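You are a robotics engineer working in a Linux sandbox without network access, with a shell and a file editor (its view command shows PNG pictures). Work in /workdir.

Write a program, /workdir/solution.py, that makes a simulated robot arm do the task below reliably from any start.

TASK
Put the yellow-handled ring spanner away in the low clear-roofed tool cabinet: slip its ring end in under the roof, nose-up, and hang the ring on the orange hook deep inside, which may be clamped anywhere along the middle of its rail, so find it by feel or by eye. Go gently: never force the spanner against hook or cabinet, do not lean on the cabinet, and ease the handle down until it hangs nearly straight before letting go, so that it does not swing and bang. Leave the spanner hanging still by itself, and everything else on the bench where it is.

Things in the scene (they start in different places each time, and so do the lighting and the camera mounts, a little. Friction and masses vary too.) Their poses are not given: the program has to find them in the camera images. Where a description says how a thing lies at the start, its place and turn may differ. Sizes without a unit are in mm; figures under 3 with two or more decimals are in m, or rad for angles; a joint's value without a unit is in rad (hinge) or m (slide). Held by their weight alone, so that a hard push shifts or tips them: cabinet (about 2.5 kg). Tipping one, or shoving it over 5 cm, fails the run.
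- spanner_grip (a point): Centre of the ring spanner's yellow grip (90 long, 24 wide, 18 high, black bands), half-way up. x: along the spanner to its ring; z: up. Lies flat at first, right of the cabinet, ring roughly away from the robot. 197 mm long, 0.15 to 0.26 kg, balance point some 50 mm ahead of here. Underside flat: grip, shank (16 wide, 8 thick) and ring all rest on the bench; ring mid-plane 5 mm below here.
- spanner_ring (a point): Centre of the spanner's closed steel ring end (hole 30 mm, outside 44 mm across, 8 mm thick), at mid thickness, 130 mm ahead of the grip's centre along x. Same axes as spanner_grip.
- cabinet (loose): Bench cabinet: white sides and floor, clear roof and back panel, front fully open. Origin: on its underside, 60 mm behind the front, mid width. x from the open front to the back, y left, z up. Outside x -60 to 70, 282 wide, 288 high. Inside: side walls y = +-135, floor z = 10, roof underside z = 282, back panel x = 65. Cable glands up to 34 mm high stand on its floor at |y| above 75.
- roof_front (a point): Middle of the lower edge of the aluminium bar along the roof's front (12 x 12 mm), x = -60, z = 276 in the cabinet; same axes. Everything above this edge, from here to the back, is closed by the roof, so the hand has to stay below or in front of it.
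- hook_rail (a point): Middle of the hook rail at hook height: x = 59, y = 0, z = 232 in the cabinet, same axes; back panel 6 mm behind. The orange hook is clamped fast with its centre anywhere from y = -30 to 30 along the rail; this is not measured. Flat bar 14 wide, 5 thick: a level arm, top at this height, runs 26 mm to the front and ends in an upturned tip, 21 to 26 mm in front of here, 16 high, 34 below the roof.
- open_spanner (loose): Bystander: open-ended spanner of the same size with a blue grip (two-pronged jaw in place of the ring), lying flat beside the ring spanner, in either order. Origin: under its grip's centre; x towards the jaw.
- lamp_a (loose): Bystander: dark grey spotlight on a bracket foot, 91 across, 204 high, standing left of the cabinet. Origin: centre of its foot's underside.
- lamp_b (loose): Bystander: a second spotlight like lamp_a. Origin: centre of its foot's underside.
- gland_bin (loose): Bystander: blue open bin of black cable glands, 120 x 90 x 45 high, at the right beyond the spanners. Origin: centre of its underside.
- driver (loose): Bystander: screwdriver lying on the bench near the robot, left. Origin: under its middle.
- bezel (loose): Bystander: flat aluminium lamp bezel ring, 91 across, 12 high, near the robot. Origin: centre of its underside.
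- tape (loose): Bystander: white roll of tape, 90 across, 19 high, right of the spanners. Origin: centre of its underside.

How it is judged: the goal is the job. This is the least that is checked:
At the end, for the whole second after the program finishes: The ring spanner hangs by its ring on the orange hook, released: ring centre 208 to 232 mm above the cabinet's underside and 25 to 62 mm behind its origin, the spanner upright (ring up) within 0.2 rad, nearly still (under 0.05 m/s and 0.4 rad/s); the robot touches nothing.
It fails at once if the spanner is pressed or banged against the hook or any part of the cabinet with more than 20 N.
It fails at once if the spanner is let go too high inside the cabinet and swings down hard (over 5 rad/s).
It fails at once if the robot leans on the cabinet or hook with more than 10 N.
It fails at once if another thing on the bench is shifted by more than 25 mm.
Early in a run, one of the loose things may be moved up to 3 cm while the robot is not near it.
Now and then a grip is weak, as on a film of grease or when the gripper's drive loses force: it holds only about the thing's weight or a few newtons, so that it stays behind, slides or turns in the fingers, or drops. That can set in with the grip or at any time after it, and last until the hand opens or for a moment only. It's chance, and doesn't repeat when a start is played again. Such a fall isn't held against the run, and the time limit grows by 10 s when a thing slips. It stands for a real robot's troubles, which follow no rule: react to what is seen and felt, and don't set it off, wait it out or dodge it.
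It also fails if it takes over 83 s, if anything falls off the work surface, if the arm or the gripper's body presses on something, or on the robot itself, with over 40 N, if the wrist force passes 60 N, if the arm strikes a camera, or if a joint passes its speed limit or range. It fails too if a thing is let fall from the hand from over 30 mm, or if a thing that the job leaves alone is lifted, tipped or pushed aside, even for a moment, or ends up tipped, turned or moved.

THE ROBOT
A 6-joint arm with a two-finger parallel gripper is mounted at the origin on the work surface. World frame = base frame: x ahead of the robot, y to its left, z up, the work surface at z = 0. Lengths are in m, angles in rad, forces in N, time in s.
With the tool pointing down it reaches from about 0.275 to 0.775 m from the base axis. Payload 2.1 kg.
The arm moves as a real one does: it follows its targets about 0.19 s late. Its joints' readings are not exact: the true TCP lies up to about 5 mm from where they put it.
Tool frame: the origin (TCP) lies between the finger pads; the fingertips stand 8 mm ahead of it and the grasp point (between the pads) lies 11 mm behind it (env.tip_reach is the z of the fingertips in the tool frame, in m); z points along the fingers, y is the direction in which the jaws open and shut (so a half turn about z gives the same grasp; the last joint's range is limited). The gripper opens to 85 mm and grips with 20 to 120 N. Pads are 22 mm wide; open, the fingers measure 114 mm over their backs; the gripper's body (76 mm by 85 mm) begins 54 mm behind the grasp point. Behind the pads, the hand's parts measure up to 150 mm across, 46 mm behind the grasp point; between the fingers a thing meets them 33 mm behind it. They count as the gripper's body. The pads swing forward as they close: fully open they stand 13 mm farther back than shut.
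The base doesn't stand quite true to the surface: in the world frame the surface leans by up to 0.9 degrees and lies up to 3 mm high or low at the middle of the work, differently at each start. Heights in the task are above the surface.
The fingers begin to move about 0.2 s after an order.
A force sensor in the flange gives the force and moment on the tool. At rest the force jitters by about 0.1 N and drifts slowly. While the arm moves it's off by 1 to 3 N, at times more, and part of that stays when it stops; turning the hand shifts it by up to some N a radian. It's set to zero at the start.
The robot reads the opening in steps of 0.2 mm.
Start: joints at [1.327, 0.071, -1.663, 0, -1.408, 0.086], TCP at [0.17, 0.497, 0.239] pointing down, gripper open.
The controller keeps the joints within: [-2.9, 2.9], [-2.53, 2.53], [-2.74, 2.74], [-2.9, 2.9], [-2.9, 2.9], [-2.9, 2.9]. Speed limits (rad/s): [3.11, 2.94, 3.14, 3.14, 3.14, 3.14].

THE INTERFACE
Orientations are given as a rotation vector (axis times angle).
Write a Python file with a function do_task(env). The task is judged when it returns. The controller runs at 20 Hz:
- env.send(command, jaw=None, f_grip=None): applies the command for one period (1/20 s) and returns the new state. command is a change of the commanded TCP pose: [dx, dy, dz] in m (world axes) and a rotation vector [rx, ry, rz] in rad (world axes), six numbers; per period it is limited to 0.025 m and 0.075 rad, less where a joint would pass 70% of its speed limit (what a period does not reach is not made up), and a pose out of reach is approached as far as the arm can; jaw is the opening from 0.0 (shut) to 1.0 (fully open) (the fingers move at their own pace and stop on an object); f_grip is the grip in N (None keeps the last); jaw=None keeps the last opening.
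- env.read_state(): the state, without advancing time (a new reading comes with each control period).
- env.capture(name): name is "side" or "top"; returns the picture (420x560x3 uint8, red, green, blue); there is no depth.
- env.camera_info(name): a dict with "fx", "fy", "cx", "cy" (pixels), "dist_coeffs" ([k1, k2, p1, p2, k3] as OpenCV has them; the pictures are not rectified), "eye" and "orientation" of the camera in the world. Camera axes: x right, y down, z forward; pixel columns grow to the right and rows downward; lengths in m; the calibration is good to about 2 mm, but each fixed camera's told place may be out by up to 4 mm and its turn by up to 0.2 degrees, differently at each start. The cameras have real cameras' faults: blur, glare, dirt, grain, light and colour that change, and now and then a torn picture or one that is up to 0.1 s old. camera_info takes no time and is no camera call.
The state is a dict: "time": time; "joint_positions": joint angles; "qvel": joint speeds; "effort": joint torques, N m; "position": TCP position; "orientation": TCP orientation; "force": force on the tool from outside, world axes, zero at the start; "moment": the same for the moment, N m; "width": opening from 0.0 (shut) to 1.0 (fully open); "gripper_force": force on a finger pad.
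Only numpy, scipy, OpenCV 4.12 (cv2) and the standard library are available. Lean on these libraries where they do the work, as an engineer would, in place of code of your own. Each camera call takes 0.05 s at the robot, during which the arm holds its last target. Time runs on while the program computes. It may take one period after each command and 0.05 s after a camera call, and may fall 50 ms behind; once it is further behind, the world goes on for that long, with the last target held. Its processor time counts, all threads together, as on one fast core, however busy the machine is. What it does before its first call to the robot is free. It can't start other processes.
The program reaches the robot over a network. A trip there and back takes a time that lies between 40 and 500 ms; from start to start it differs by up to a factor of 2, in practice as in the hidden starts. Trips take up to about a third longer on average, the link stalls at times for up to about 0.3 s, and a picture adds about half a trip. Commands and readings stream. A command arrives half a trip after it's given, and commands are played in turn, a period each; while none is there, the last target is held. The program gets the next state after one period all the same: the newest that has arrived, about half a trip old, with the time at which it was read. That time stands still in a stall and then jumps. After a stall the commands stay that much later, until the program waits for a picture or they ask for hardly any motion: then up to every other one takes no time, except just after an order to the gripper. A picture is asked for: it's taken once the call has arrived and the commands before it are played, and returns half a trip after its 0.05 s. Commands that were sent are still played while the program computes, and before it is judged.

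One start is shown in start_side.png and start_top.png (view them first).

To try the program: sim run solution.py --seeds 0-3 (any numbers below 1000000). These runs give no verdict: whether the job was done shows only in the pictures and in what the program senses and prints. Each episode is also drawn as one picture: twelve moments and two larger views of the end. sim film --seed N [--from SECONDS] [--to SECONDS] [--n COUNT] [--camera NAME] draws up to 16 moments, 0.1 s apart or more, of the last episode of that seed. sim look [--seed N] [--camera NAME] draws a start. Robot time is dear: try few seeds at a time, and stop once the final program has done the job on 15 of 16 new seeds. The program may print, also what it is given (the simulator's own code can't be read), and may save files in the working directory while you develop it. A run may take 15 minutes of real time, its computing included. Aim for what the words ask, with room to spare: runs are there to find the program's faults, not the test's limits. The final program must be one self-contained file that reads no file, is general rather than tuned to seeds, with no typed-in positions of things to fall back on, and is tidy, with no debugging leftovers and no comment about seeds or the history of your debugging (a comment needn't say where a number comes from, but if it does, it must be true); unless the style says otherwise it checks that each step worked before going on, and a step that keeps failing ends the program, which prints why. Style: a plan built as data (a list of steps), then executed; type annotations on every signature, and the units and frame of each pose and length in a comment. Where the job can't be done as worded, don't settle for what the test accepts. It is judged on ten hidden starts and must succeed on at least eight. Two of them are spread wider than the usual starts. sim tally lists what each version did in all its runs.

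```bash
cd /workdir; ls -la; sim --help; nproc; python3 -V
```

View /workdir/start_side.png

View /workdir/start_top.png

```text
total 744
drwxr-xr-x  3 agent agent   4096 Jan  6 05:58 .
drwxr-xr-x 23 root  root    4096 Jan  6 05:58 ..
drwxr-xr-x  2 agent agent   4096 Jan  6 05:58 pics
-rw-r--r--  1 agent agent 364552 Jan  1  1970 start_side.png
-rw-r--r--  1 agent agent 379635 Jan  1  1970 start_top.png
usage: sim [-h] {run,look,film,tally} ...

positional arguments:
  {run,look,film,tally}

options:
  -h, --help            show this help message and exit
4
Python 3.13.15
```

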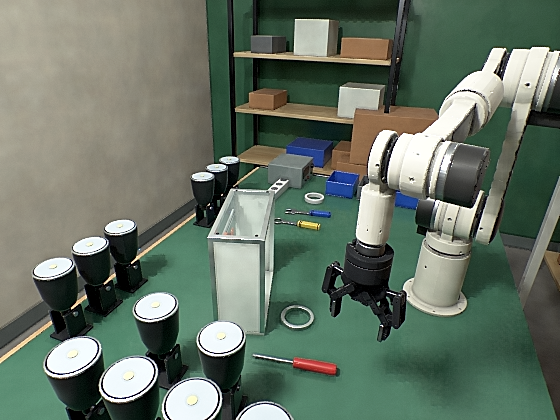

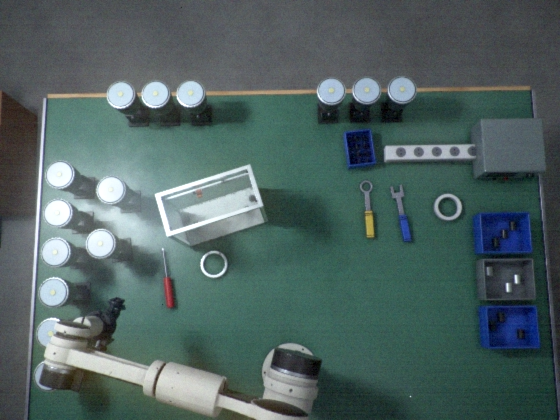

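```bash
cd /workdir; for c in run look film tally; do sim $c --help; done; ls pics; python3 -c "import cv2,scipy,numpy;print(cv2.__version__,scipy.__version__,numpy.__version__)"; pip list 2>/dev/null
cat > probe.py <<'E'
import numpy as np, cv2, pickle, time
def do_task(env):
    print([a for a in dir(env) if not a.startswith('_')], env.tip_reach)
    s=env.read_state(); print(s)
    d={}
    for n in ('side','top'):
        d[n+'_info']=env.camera_info(n); print(d[n+'_info'])
        d[n]=[]
        for i in range(3):
            d[n].append(env.capture(n)); print(env.read_state()['time'])
    pickle.dump(d,open('/workdir/data/probe_%d.pkl'%int(time.time()*1000%1e9),'wb'))
E
mkdir -p data; sim run probe.py --seeds 0; ls data pics
```

```text
usage: sim run [-h] [--seeds SEEDS] [--film] program

positional arguments:
  program

options:
  -h, --help     show this help message and exit
  --seeds SEEDS
  --film
usage: sim look [-h] [--seed SEED] [--camera CAMERA]

options:
  -h, --help       show this help message and exit
  --seed SEED
  --camera CAMERA
usage: sim film [-h] [--seed SEED] [--from START] [--to STOP] [--n N]
                [--camera CAMERA]

options:
  -h, --help       show this help message and exit
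  --seed SEED
  --from START
  --to STOP
  --n N
  --camera CAMERA
usage: sim tally [-h] [program]

positional arguments:
  program

options:
  -h, --help  show this help message and exit
4.12.0 1.16.1 2.3.5
seed 0: ran (3.13 s)
  peaks (forces smoothed over 0.04 s; joint_speed as a share of its limit): {'wrist_N': 0.04, 'joint_speed': 0.0}
  printed:
    ['IKError', 'camera_info', 'capture', 'read_state', 'send', 'tip_reach'] 0.008
    {'time': 0.0, 'joint_positions': array([ 1.32749649e+00,  7.09502734e-02, -1.66373881e+00,  7.18343846e-05,
           -1.40770429e+00,  8.64899040e-02]), 'qvel': array([ 0.00024526, -0.00023329, -0.00010863, -0.00049855, -0.00145725,
            0.0001201 ]), 'effort': array([-1.54803145e-02, -2.44578151e+01,  2.12989004e+01, -8.00801913e-01,
           -2.91607871e-02,  3.51504776e-03]), 'position': array([0.16993926, 0.49652694, 0.23886835]), 'orientation': array([ 2.55558679e+00,  1.82637631e+00, -1.02846063e-03]), 'force': array([0., 0., 0.]), 'moment': array([-4.77249274e-05, -6.71504976e-04,  4.06200343e-04]), 'gripper_force': 0.0, 'width': 0.9989461358313818}
    {'fx': 378.0991666666667, 'fy': 377.6208333333334, 'cx': 283.57166666666666, 'cy': 209.75083333333333, 'dist_coeffs': array([-0.0562 ,  0.06441,  0.0006 ,  0.00081, -0.02084]), 'eye': array([0.1311835 , 1.00584839, 0.7053399 ]), 'orientation': array([-0.43570236,  2.49615688, -1.56005793])}
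    0.2167
    0.5167
    0.85
    {'fx': 532.4666666666667, 'fy': 532.4666666666667, 'cx': 284.98333333333335, 'cy': 223.5, 'dist_coeffs': array([-0.0007,  0.    ,  0.    ,  0.    ,  0.    ]), 'eye': array([ 0.22998406, -0.03009372,  1.77283657]), 'orientation': array([-2.13052208,  2.14436283, -0.15870147])}
    1.1333
    1.4667
    1.7417
1 run
data:
probe_215122024.pkl

pics:
```

```bash
cd /workdir; sim run probe.py --seeds 1-11 | grep -v -e '^    [\[{ ]' | tr '\n' ' '; ls -tr data pics .; sim look --seed 0; sim tally
```

```text
seed 1: ran (2.83 s)   peaks (forces smoothed over 0.04 s; joint_speed as a share of its limit): {'wrist_N': 0.02, 'joint_speed': 0.0}   printed:     0.1833     0.4417     0.6917     0.9583     1.1917     1.4583 seed 2: ran (3.02 s)   peaks (forces smoothed over 0.04 s; joint_speed as a share of its limit): {'wrist_N': 0.03, 'joint_speed': 0.0}   printed:     0.2583     0.525     0.8417     1.1083     1.3917     1.65 seed 3: ran (3.01 s)   peaks (forces smoothed over 0.04 s; joint_speed as a share of its limit): {'wrist_N': 0.02, 'joint_speed': 0.0}   printed:     0.2083     0.4667     0.7917     1.0583     1.325     1.625 seed 4: ran (3.11 s)   peaks (forces smoothed over 0.04 s; joint_speed as a share of its limit): {'wrist_N': 0.03, 'joint_speed': 0.0}   printed:     0.2333     0.5417     0.8167     1.075     1.4167     1.725 seed 5: ran (2.64 s)   peaks (forces smoothed over 0.04 s; joint_speed as a share of its limit): {'wrist_N': 0.04, 'joint_speed': 0.0}   printed:     0.1167     0.4917     0.6917     0.8833     1.1     1.3 seed 6: ran (2.8 s)   peaks (forces smoothed over 0.04 s; joint_speed as a share of its limit): {'wrist_N': 0.03, 'joint_speed': 0.0}   printed:     0.1667     0.3833     0.5833     0.8     1.225     1.45 seed 7: ran (2.65 s)   peaks (forces smoothed over 0.04 s; joint_speed as a share of its limit): {'wrist_N': 0.02, 'joint_speed': 0.0}   printed:     0.1583     0.3917     0.625     0.85     1.075     1.275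 seed 8: ran (2.95 s)   peaks (forces smoothed over 0.04 s; joint_speed as a share of its limit): {'wrist_N': 0.02, 'joint_speed': 0.0}   printed:     0.2333     0.5333     0.7917     1.0583     1.325     1.5583 seed 9: ran (2.63 s)   peaks (forces smoothed over 0.04 s; joint_speed as a share of its limit): {'wrist_N': 0.09, 'joint_speed': 0.0}   printed:     0.1583     0.375     0.575     0.8     1.0667     1.275 seed 10: ran (2.68 s)   peaks (forces smoothed over 0.04 s; joint_speed as a share of its limit): {'wrist_N': 0.03, 'joint_speed': 0.0}   printed:     0.1833     0.3917     0.6     0.8583     1.1083     1.3333 seed 11: ran (2.49 s)   peaks (forces smoothed over 0.04 s; joint_speed as a share of its limit): {'wrist_N': 0.02, 'joint_speed': 0.0}   printed:     0.1583     0.35     0.5417     0.7083     0.9583     1.125 11 run pics:

.:
start_top.png
start_side.png
pics
probe.py
data

data:
probe_215122024.pkl
probe_215135251.pkl
probe_215135675.pkl
probe_215135716.pkl
probe_215136145.pkl
probe_215143566.pkl
probe_215143689.pkl
probe_215144158.pkl
probe_215144814.pkl
probe_215150689.pkl
probe_215150866.pkl
probe_215151782.pkl
picture: /workdir/pics/look_1.png
version 1, probe.py: 12 runs, on seeds 0-11; peak wrist force 0 N, highest fall 0 mm, largest shift of a thing to be left alone 0 mm
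The program as it stands hasn't run.
```

```bash
cd /workdir; cat > v1.py <<'E'
import pickle,glob,cv2,numpy as np
F=sorted(glob.glob('data/probe_*.pkl'))
T=[];S=[]
for f in F:
    d=pickle.load(open(f,'rb'))
    print(d['top_info']['eye'].round(3),d['side_info']['eye'].round(3))
    T.append(cv2.resize(d['top'][0][100:320,110:480,::-1],None,fx=1.7,fy=1.7,interpolation=cv2.INTER_CUBIC))
    S.append(cv2.resize(d['side'][0][150:370,130:400,::-1],None,fx=2,fy=2,interpolation=cv2.INTER_CUBIC))
cv2.imwrite('pics/T.png',np.vstack([np.hstack(T[i:i+3]) for i in range(0,12,3)]))
cv2.imwrite('pics/S.png',np.vstack([np.hstack(S[i:i+4]) for i in range(0,12,4)]))
E
python3 v1.py
```

View /workdir/pics/T.png

View /workdir/pics/S.png

View /workdir/pics/look_1.png

```text
[ 0.23  -0.03   1.773] [0.131 1.006 0.705]
[ 0.236 -0.004  1.796] [0.139 1.027 0.713]
[ 0.232 -0.013  1.801] [0.152 1.001 0.727]
[ 0.211 -0.012  1.791] [0.1   1.031 0.691]
[ 0.218 -0.007  1.797] [0.125 1.021 0.74 ]
[ 0.225 -0.017  1.783] [0.114 1.015 0.725]
[ 0.271 -0.025  1.789] [0.14  1.01  0.715]
[ 0.201 -0.035  1.775] [0.109 0.998 0.724]
[0.253 0.007 1.789] [0.149 1.016 0.732]
[ 0.269 -0.022  1.805] [0.154 1.026 0.741]
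[0.241 0.003 1.798] [0.152 1.031 0.714]
[ 0.211 -0.004  1.798] [0.133 1.013 0.725]
```

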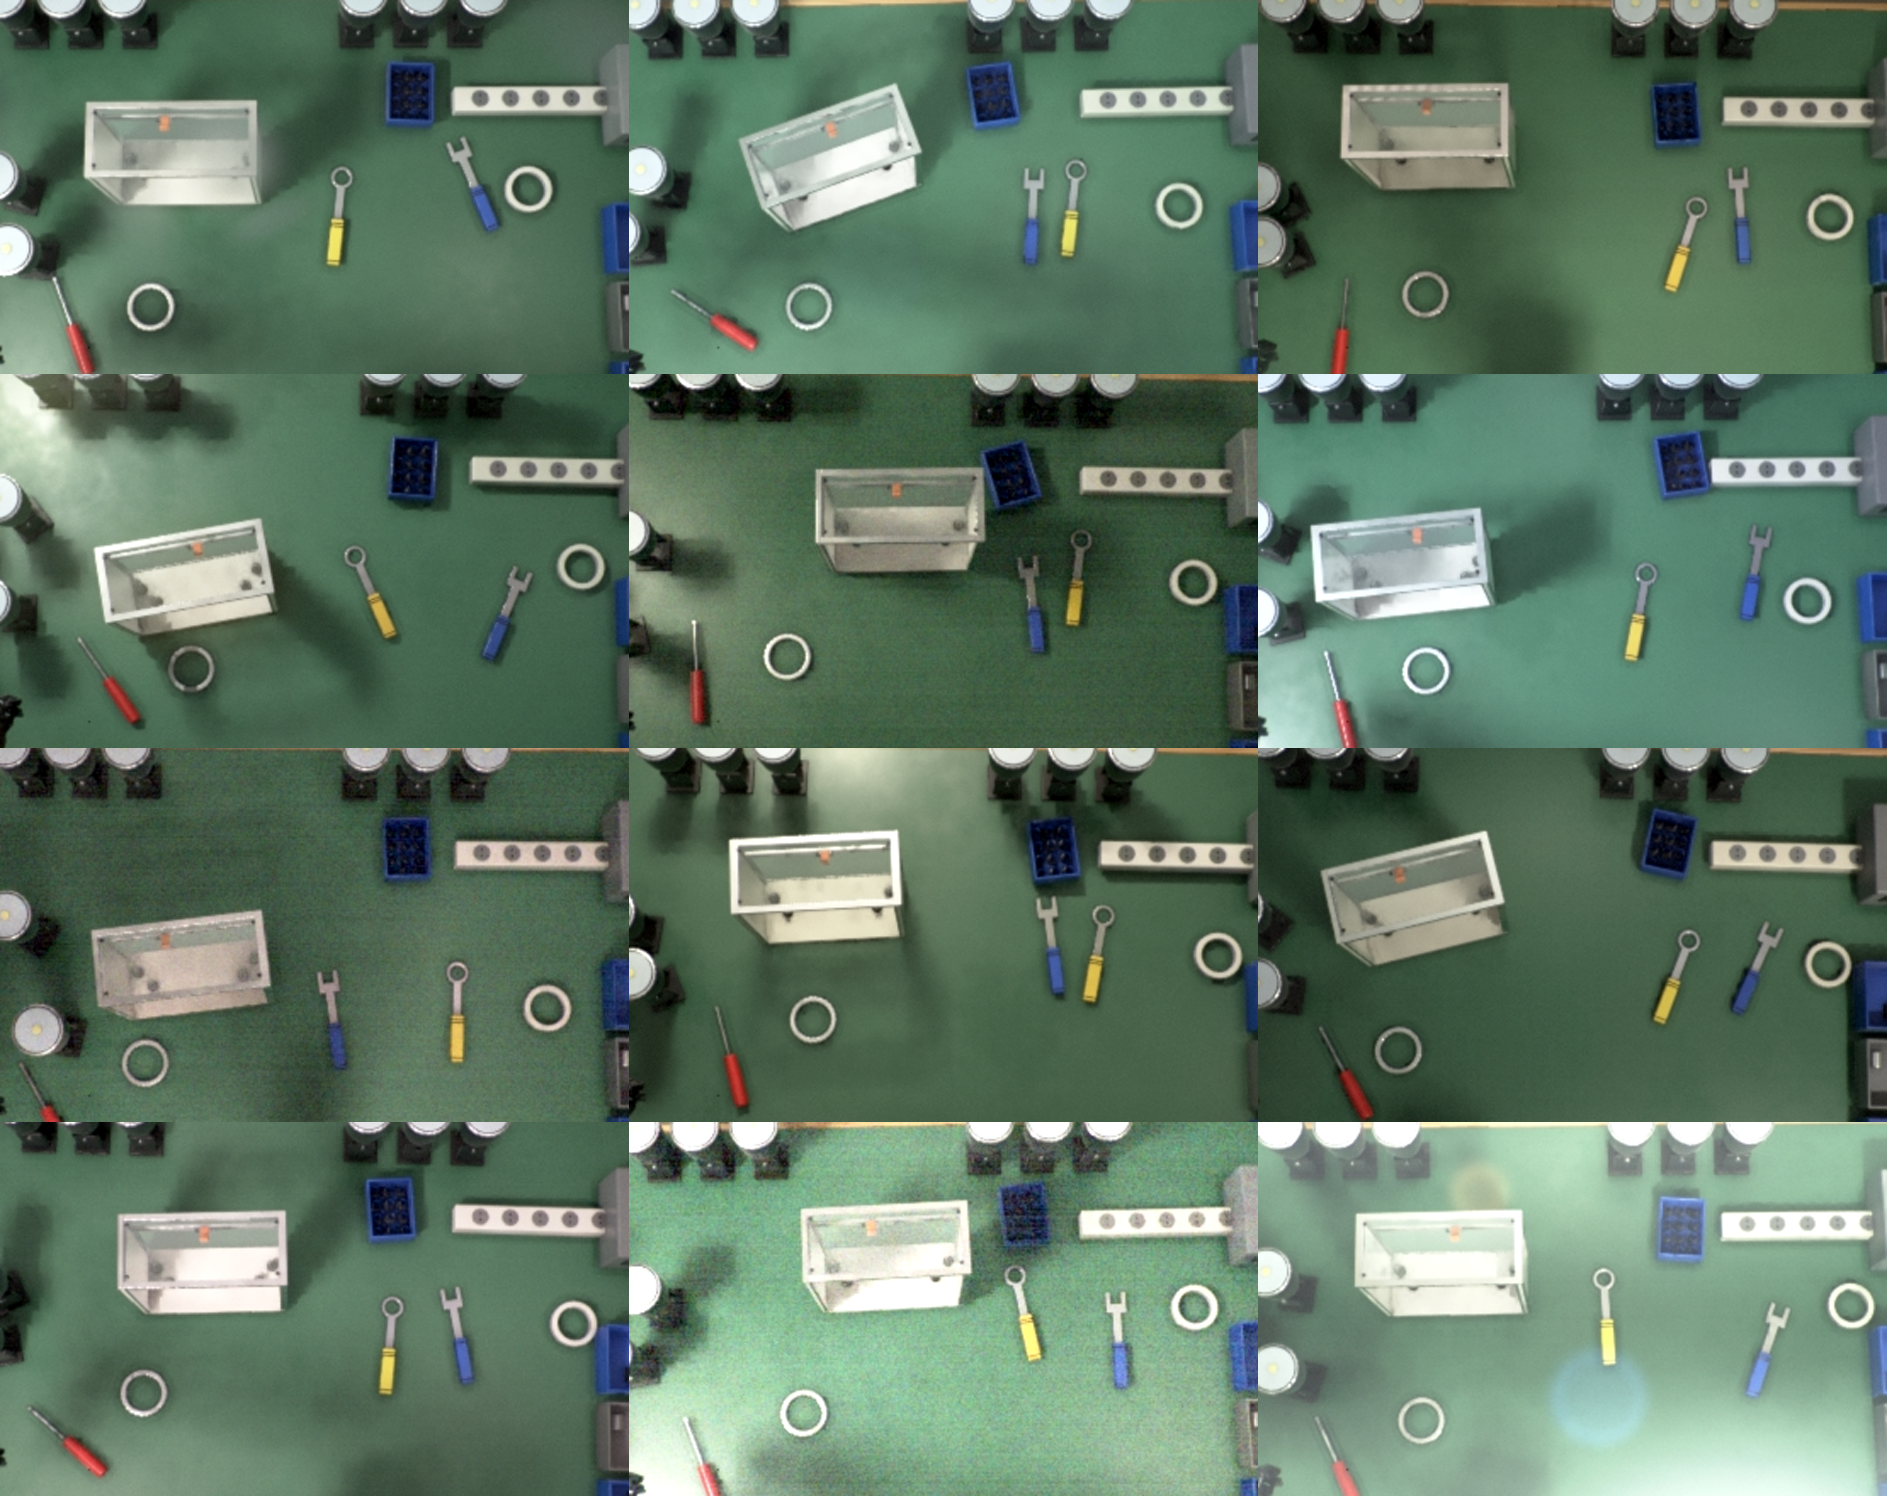

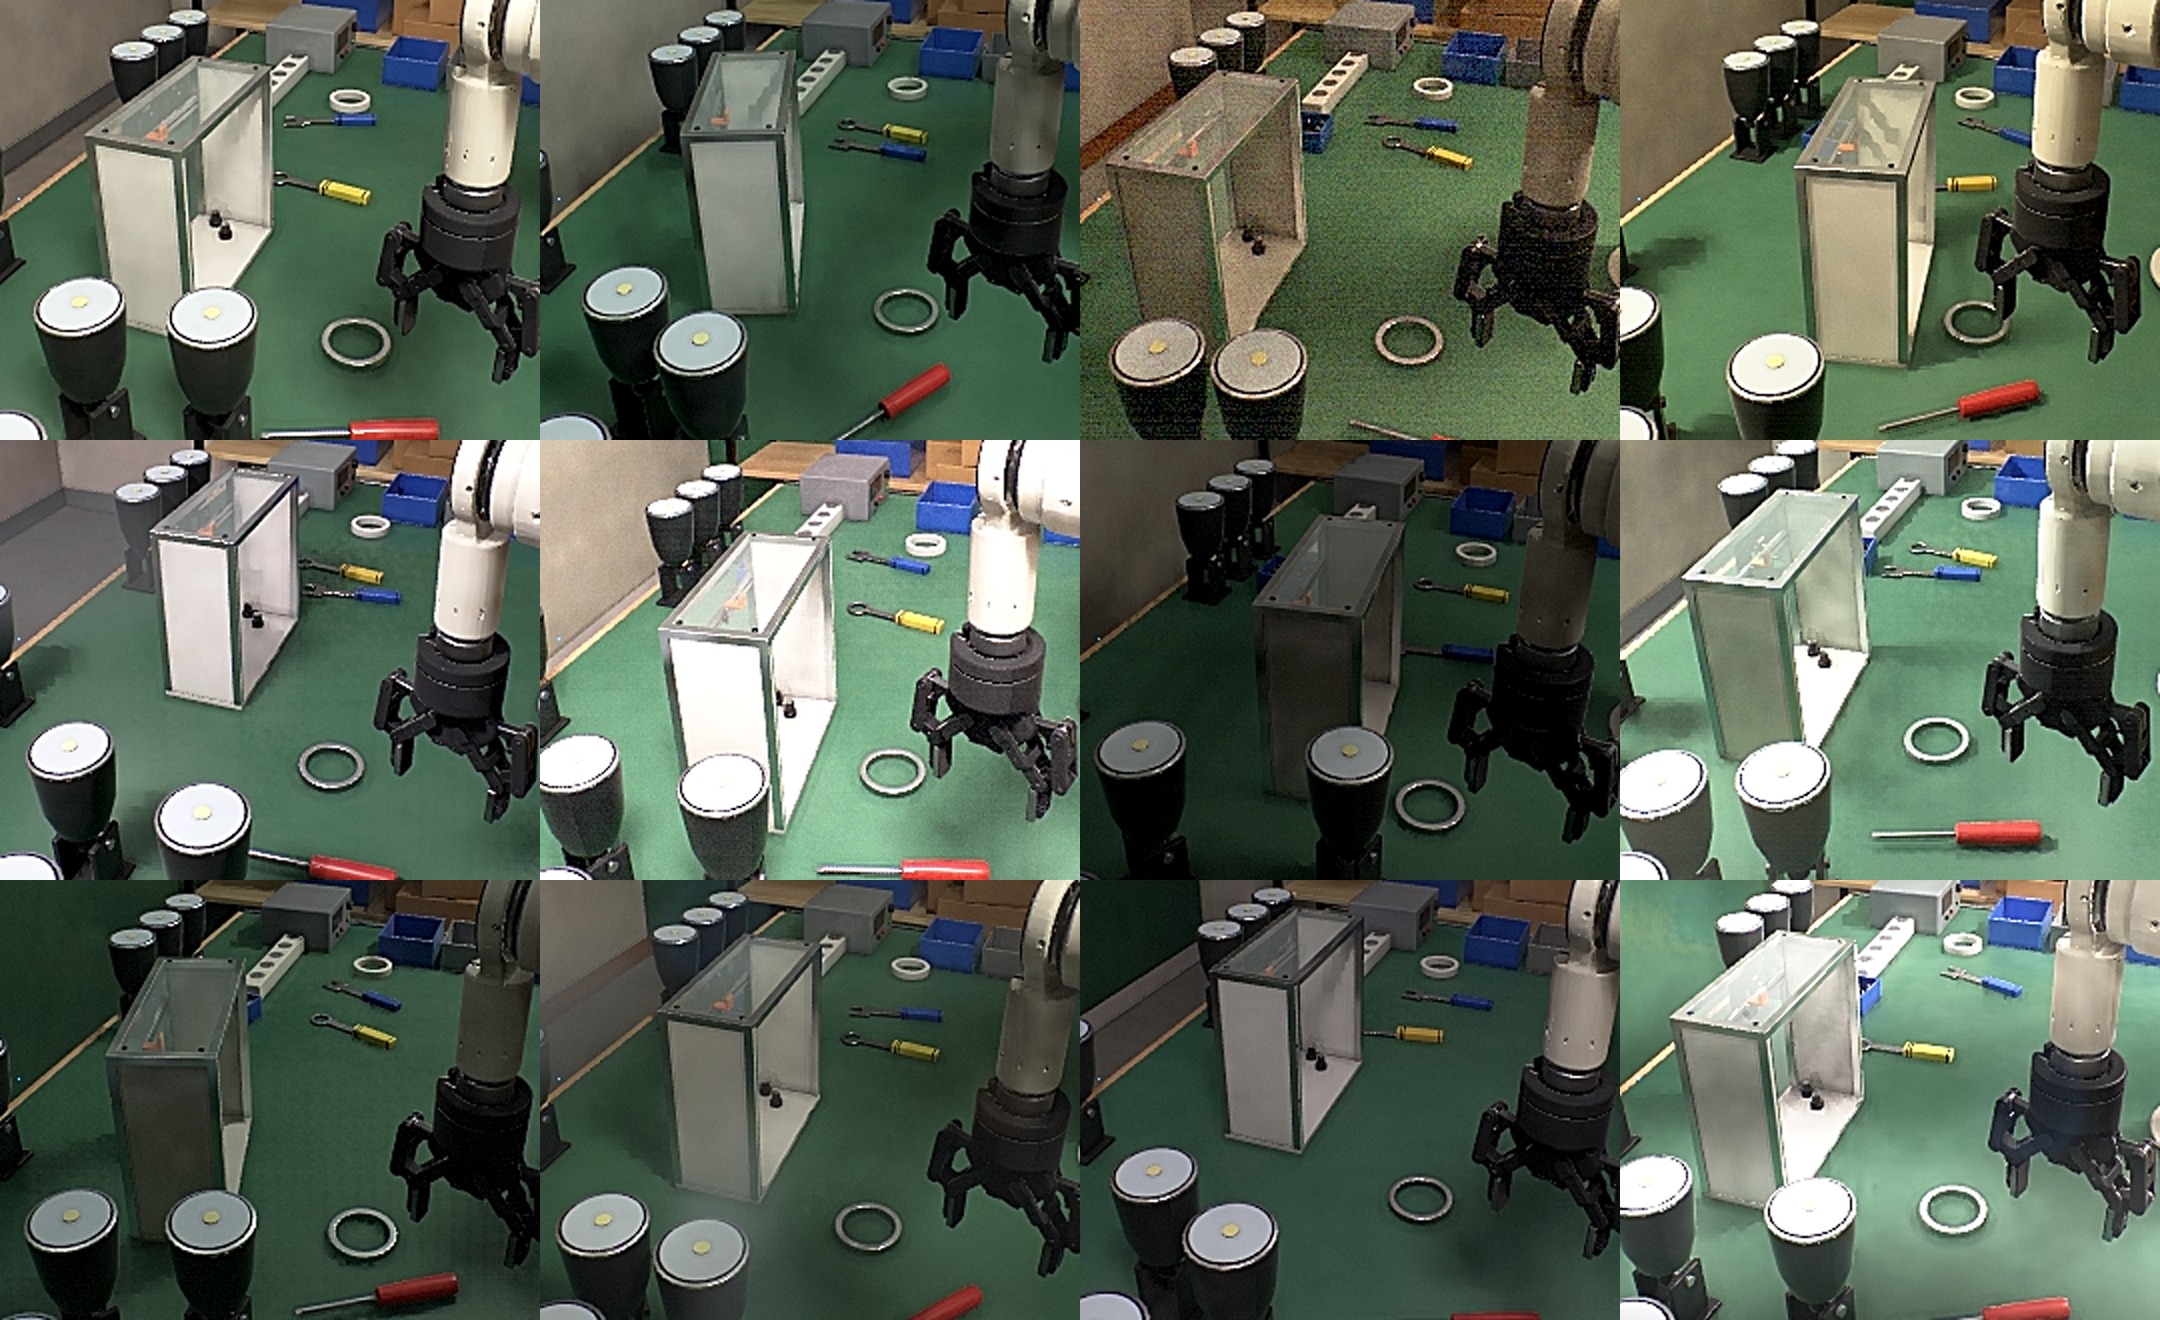

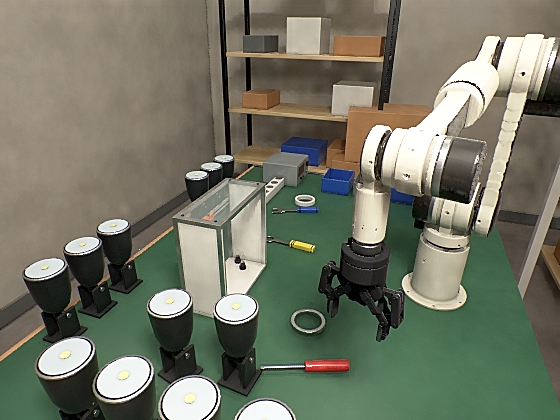

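```bash
cd /workdir; cat > probe2.py <<'E'
import numpy as np, cv2, pickle, time
from scipy.spatial.transform import Rotation as R
def do_task(env):
    L=[];I=[]
    def go(d,n):
        for i in range(n):
            w=(1-np.cos(2*np.pi*(i+.5)/n))/n
            s=env.send(np.array(d)*w); s=dict(s); s['cmd']=np.array(d)*w; L.append(s)
        for i in range(14):
            s=dict(env.send(np.zeros(6))); s['cmd']=np.zeros(6); L.append(s)
        print(s['time'],s['joint_positions'].round(3),s['position'].round(4),s['force'].round(2),s['moment'].round(3))
    go([0,0,.15,0,0,0],20)
    go([.2,-.3,0,0,0,0],35)
    go([.05,-.45,0,0,0,-1.24],40)
    go([0,0,0,.4,0,0],16)
    go([0,0,0,-.4,0,0],16)
    go([0,0,0,0,0,-.45],16)
    ax=np.array([np.sin(-.45),-np.cos(-.45),0])
    I.append(env.capture('side'));I.append(env.capture('top'))
    go([.05,-.03,-.15,*(ax*.5)],25)
    go([.05,-.025,-.05,*(ax*.3)],25)
    I.append(env.capture('side'));I.append(env.capture('top'))
    go([.02,-.01,0,*(ax*.4)],30)
    go([.02,-.01,-.03,*(ax*.3)],30)
    I.append(env.capture('side'));I.append(env.capture('top'))
    pickle.dump((L,I),open('/workdir/data/kin.pkl','wb'))
    cv2.imwrite('/workdir/pics/kin.png',np.vstack([np.hstack(I[i:i+2]) for i in (0,2,4)])[...,::-1])
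E
sim run probe2.py --seeds 1
```

View /workdir/pics/kin.png

```text
seed 1: ran (22.6 s, 0.06 s of it while the program computed)
  peaks (forces smoothed over 0.04 s; joint_speed as a share of its limit): {'wrist_N': 0.8, 'joint_speed': 0.68}
  printed:
    1.6167 [ 1.328  0.064 -1.372  0.    -1.705  0.087] [0.17   0.4966 0.3891] [0.15 0.49 0.11] [ 0.001 -0.002  0.005]
    4.075 [ 0.598 -0.242 -1.659  0.    -1.724 -0.644] [0.3698 0.197  0.3893] [-0.24  0.7  -0.49] [-0.005 -0.002  0.005]
    6.775 [-0.45  -0.036 -1.473 -0.    -1.704 -0.451] [ 0.42   -0.2531  0.3894] [-3.64  0.52  0.09] [ 0.003  0.023 -0.013]
    8.275 [-0.654  0.169 -1.272  0.336 -1.932 -0.573] [ 0.4201 -0.2529  0.3896] [-4.08 -0.7  -1.34] [-0.261  0.031 -0.027]
    9.7917 [-0.451 -0.035 -1.473  0.    -1.705 -0.451] [ 0.4199 -0.2537  0.389 ] [-3.66 -0.01  0.45] [ 0.001  0.014 -0.017]
    11.2833 [-4.500e-01 -3.600e-02 -1.473e+00  0.000e+00 -1.704e+00 -1.000e-03] [ 0.42   -0.2533  0.3893] [-4.33  1.01 -0.06] [ 0.001  0.023 -0.031]
    13.775 [-0.463 -0.286 -2.07   0.008 -0.858 -0.018] [ 0.4701 -0.2833  0.2394] [-5.49  1.97 -0.94] [ 0.129  0.267 -0.04 ]
    15.7167 [-0.466 -0.228 -2.244  0.036 -0.325 -0.047] [ 0.5201 -0.3083  0.1895] [-5.76  1.74 -2.13] [ 0.202  0.397 -0.048]
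    18.45 [-0.624 -0.212 -2.29   1.49  -0.154 -1.575] [ 0.5284 -0.3156  0.1829] [-6.28  1.56 -2.67] [ 0.255  0.459 -0.054]
    20.65 [-0.788  0.112 -2.372  2.644 -0.753 -2.838] [ 0.5485 -0.3257  0.1533] [-5.6   1.48 -3.99] [ 0.286  0.502 -0.046]
seed 1 drawn, picture: /workdir/pics/film_13_1.png
1 run
```

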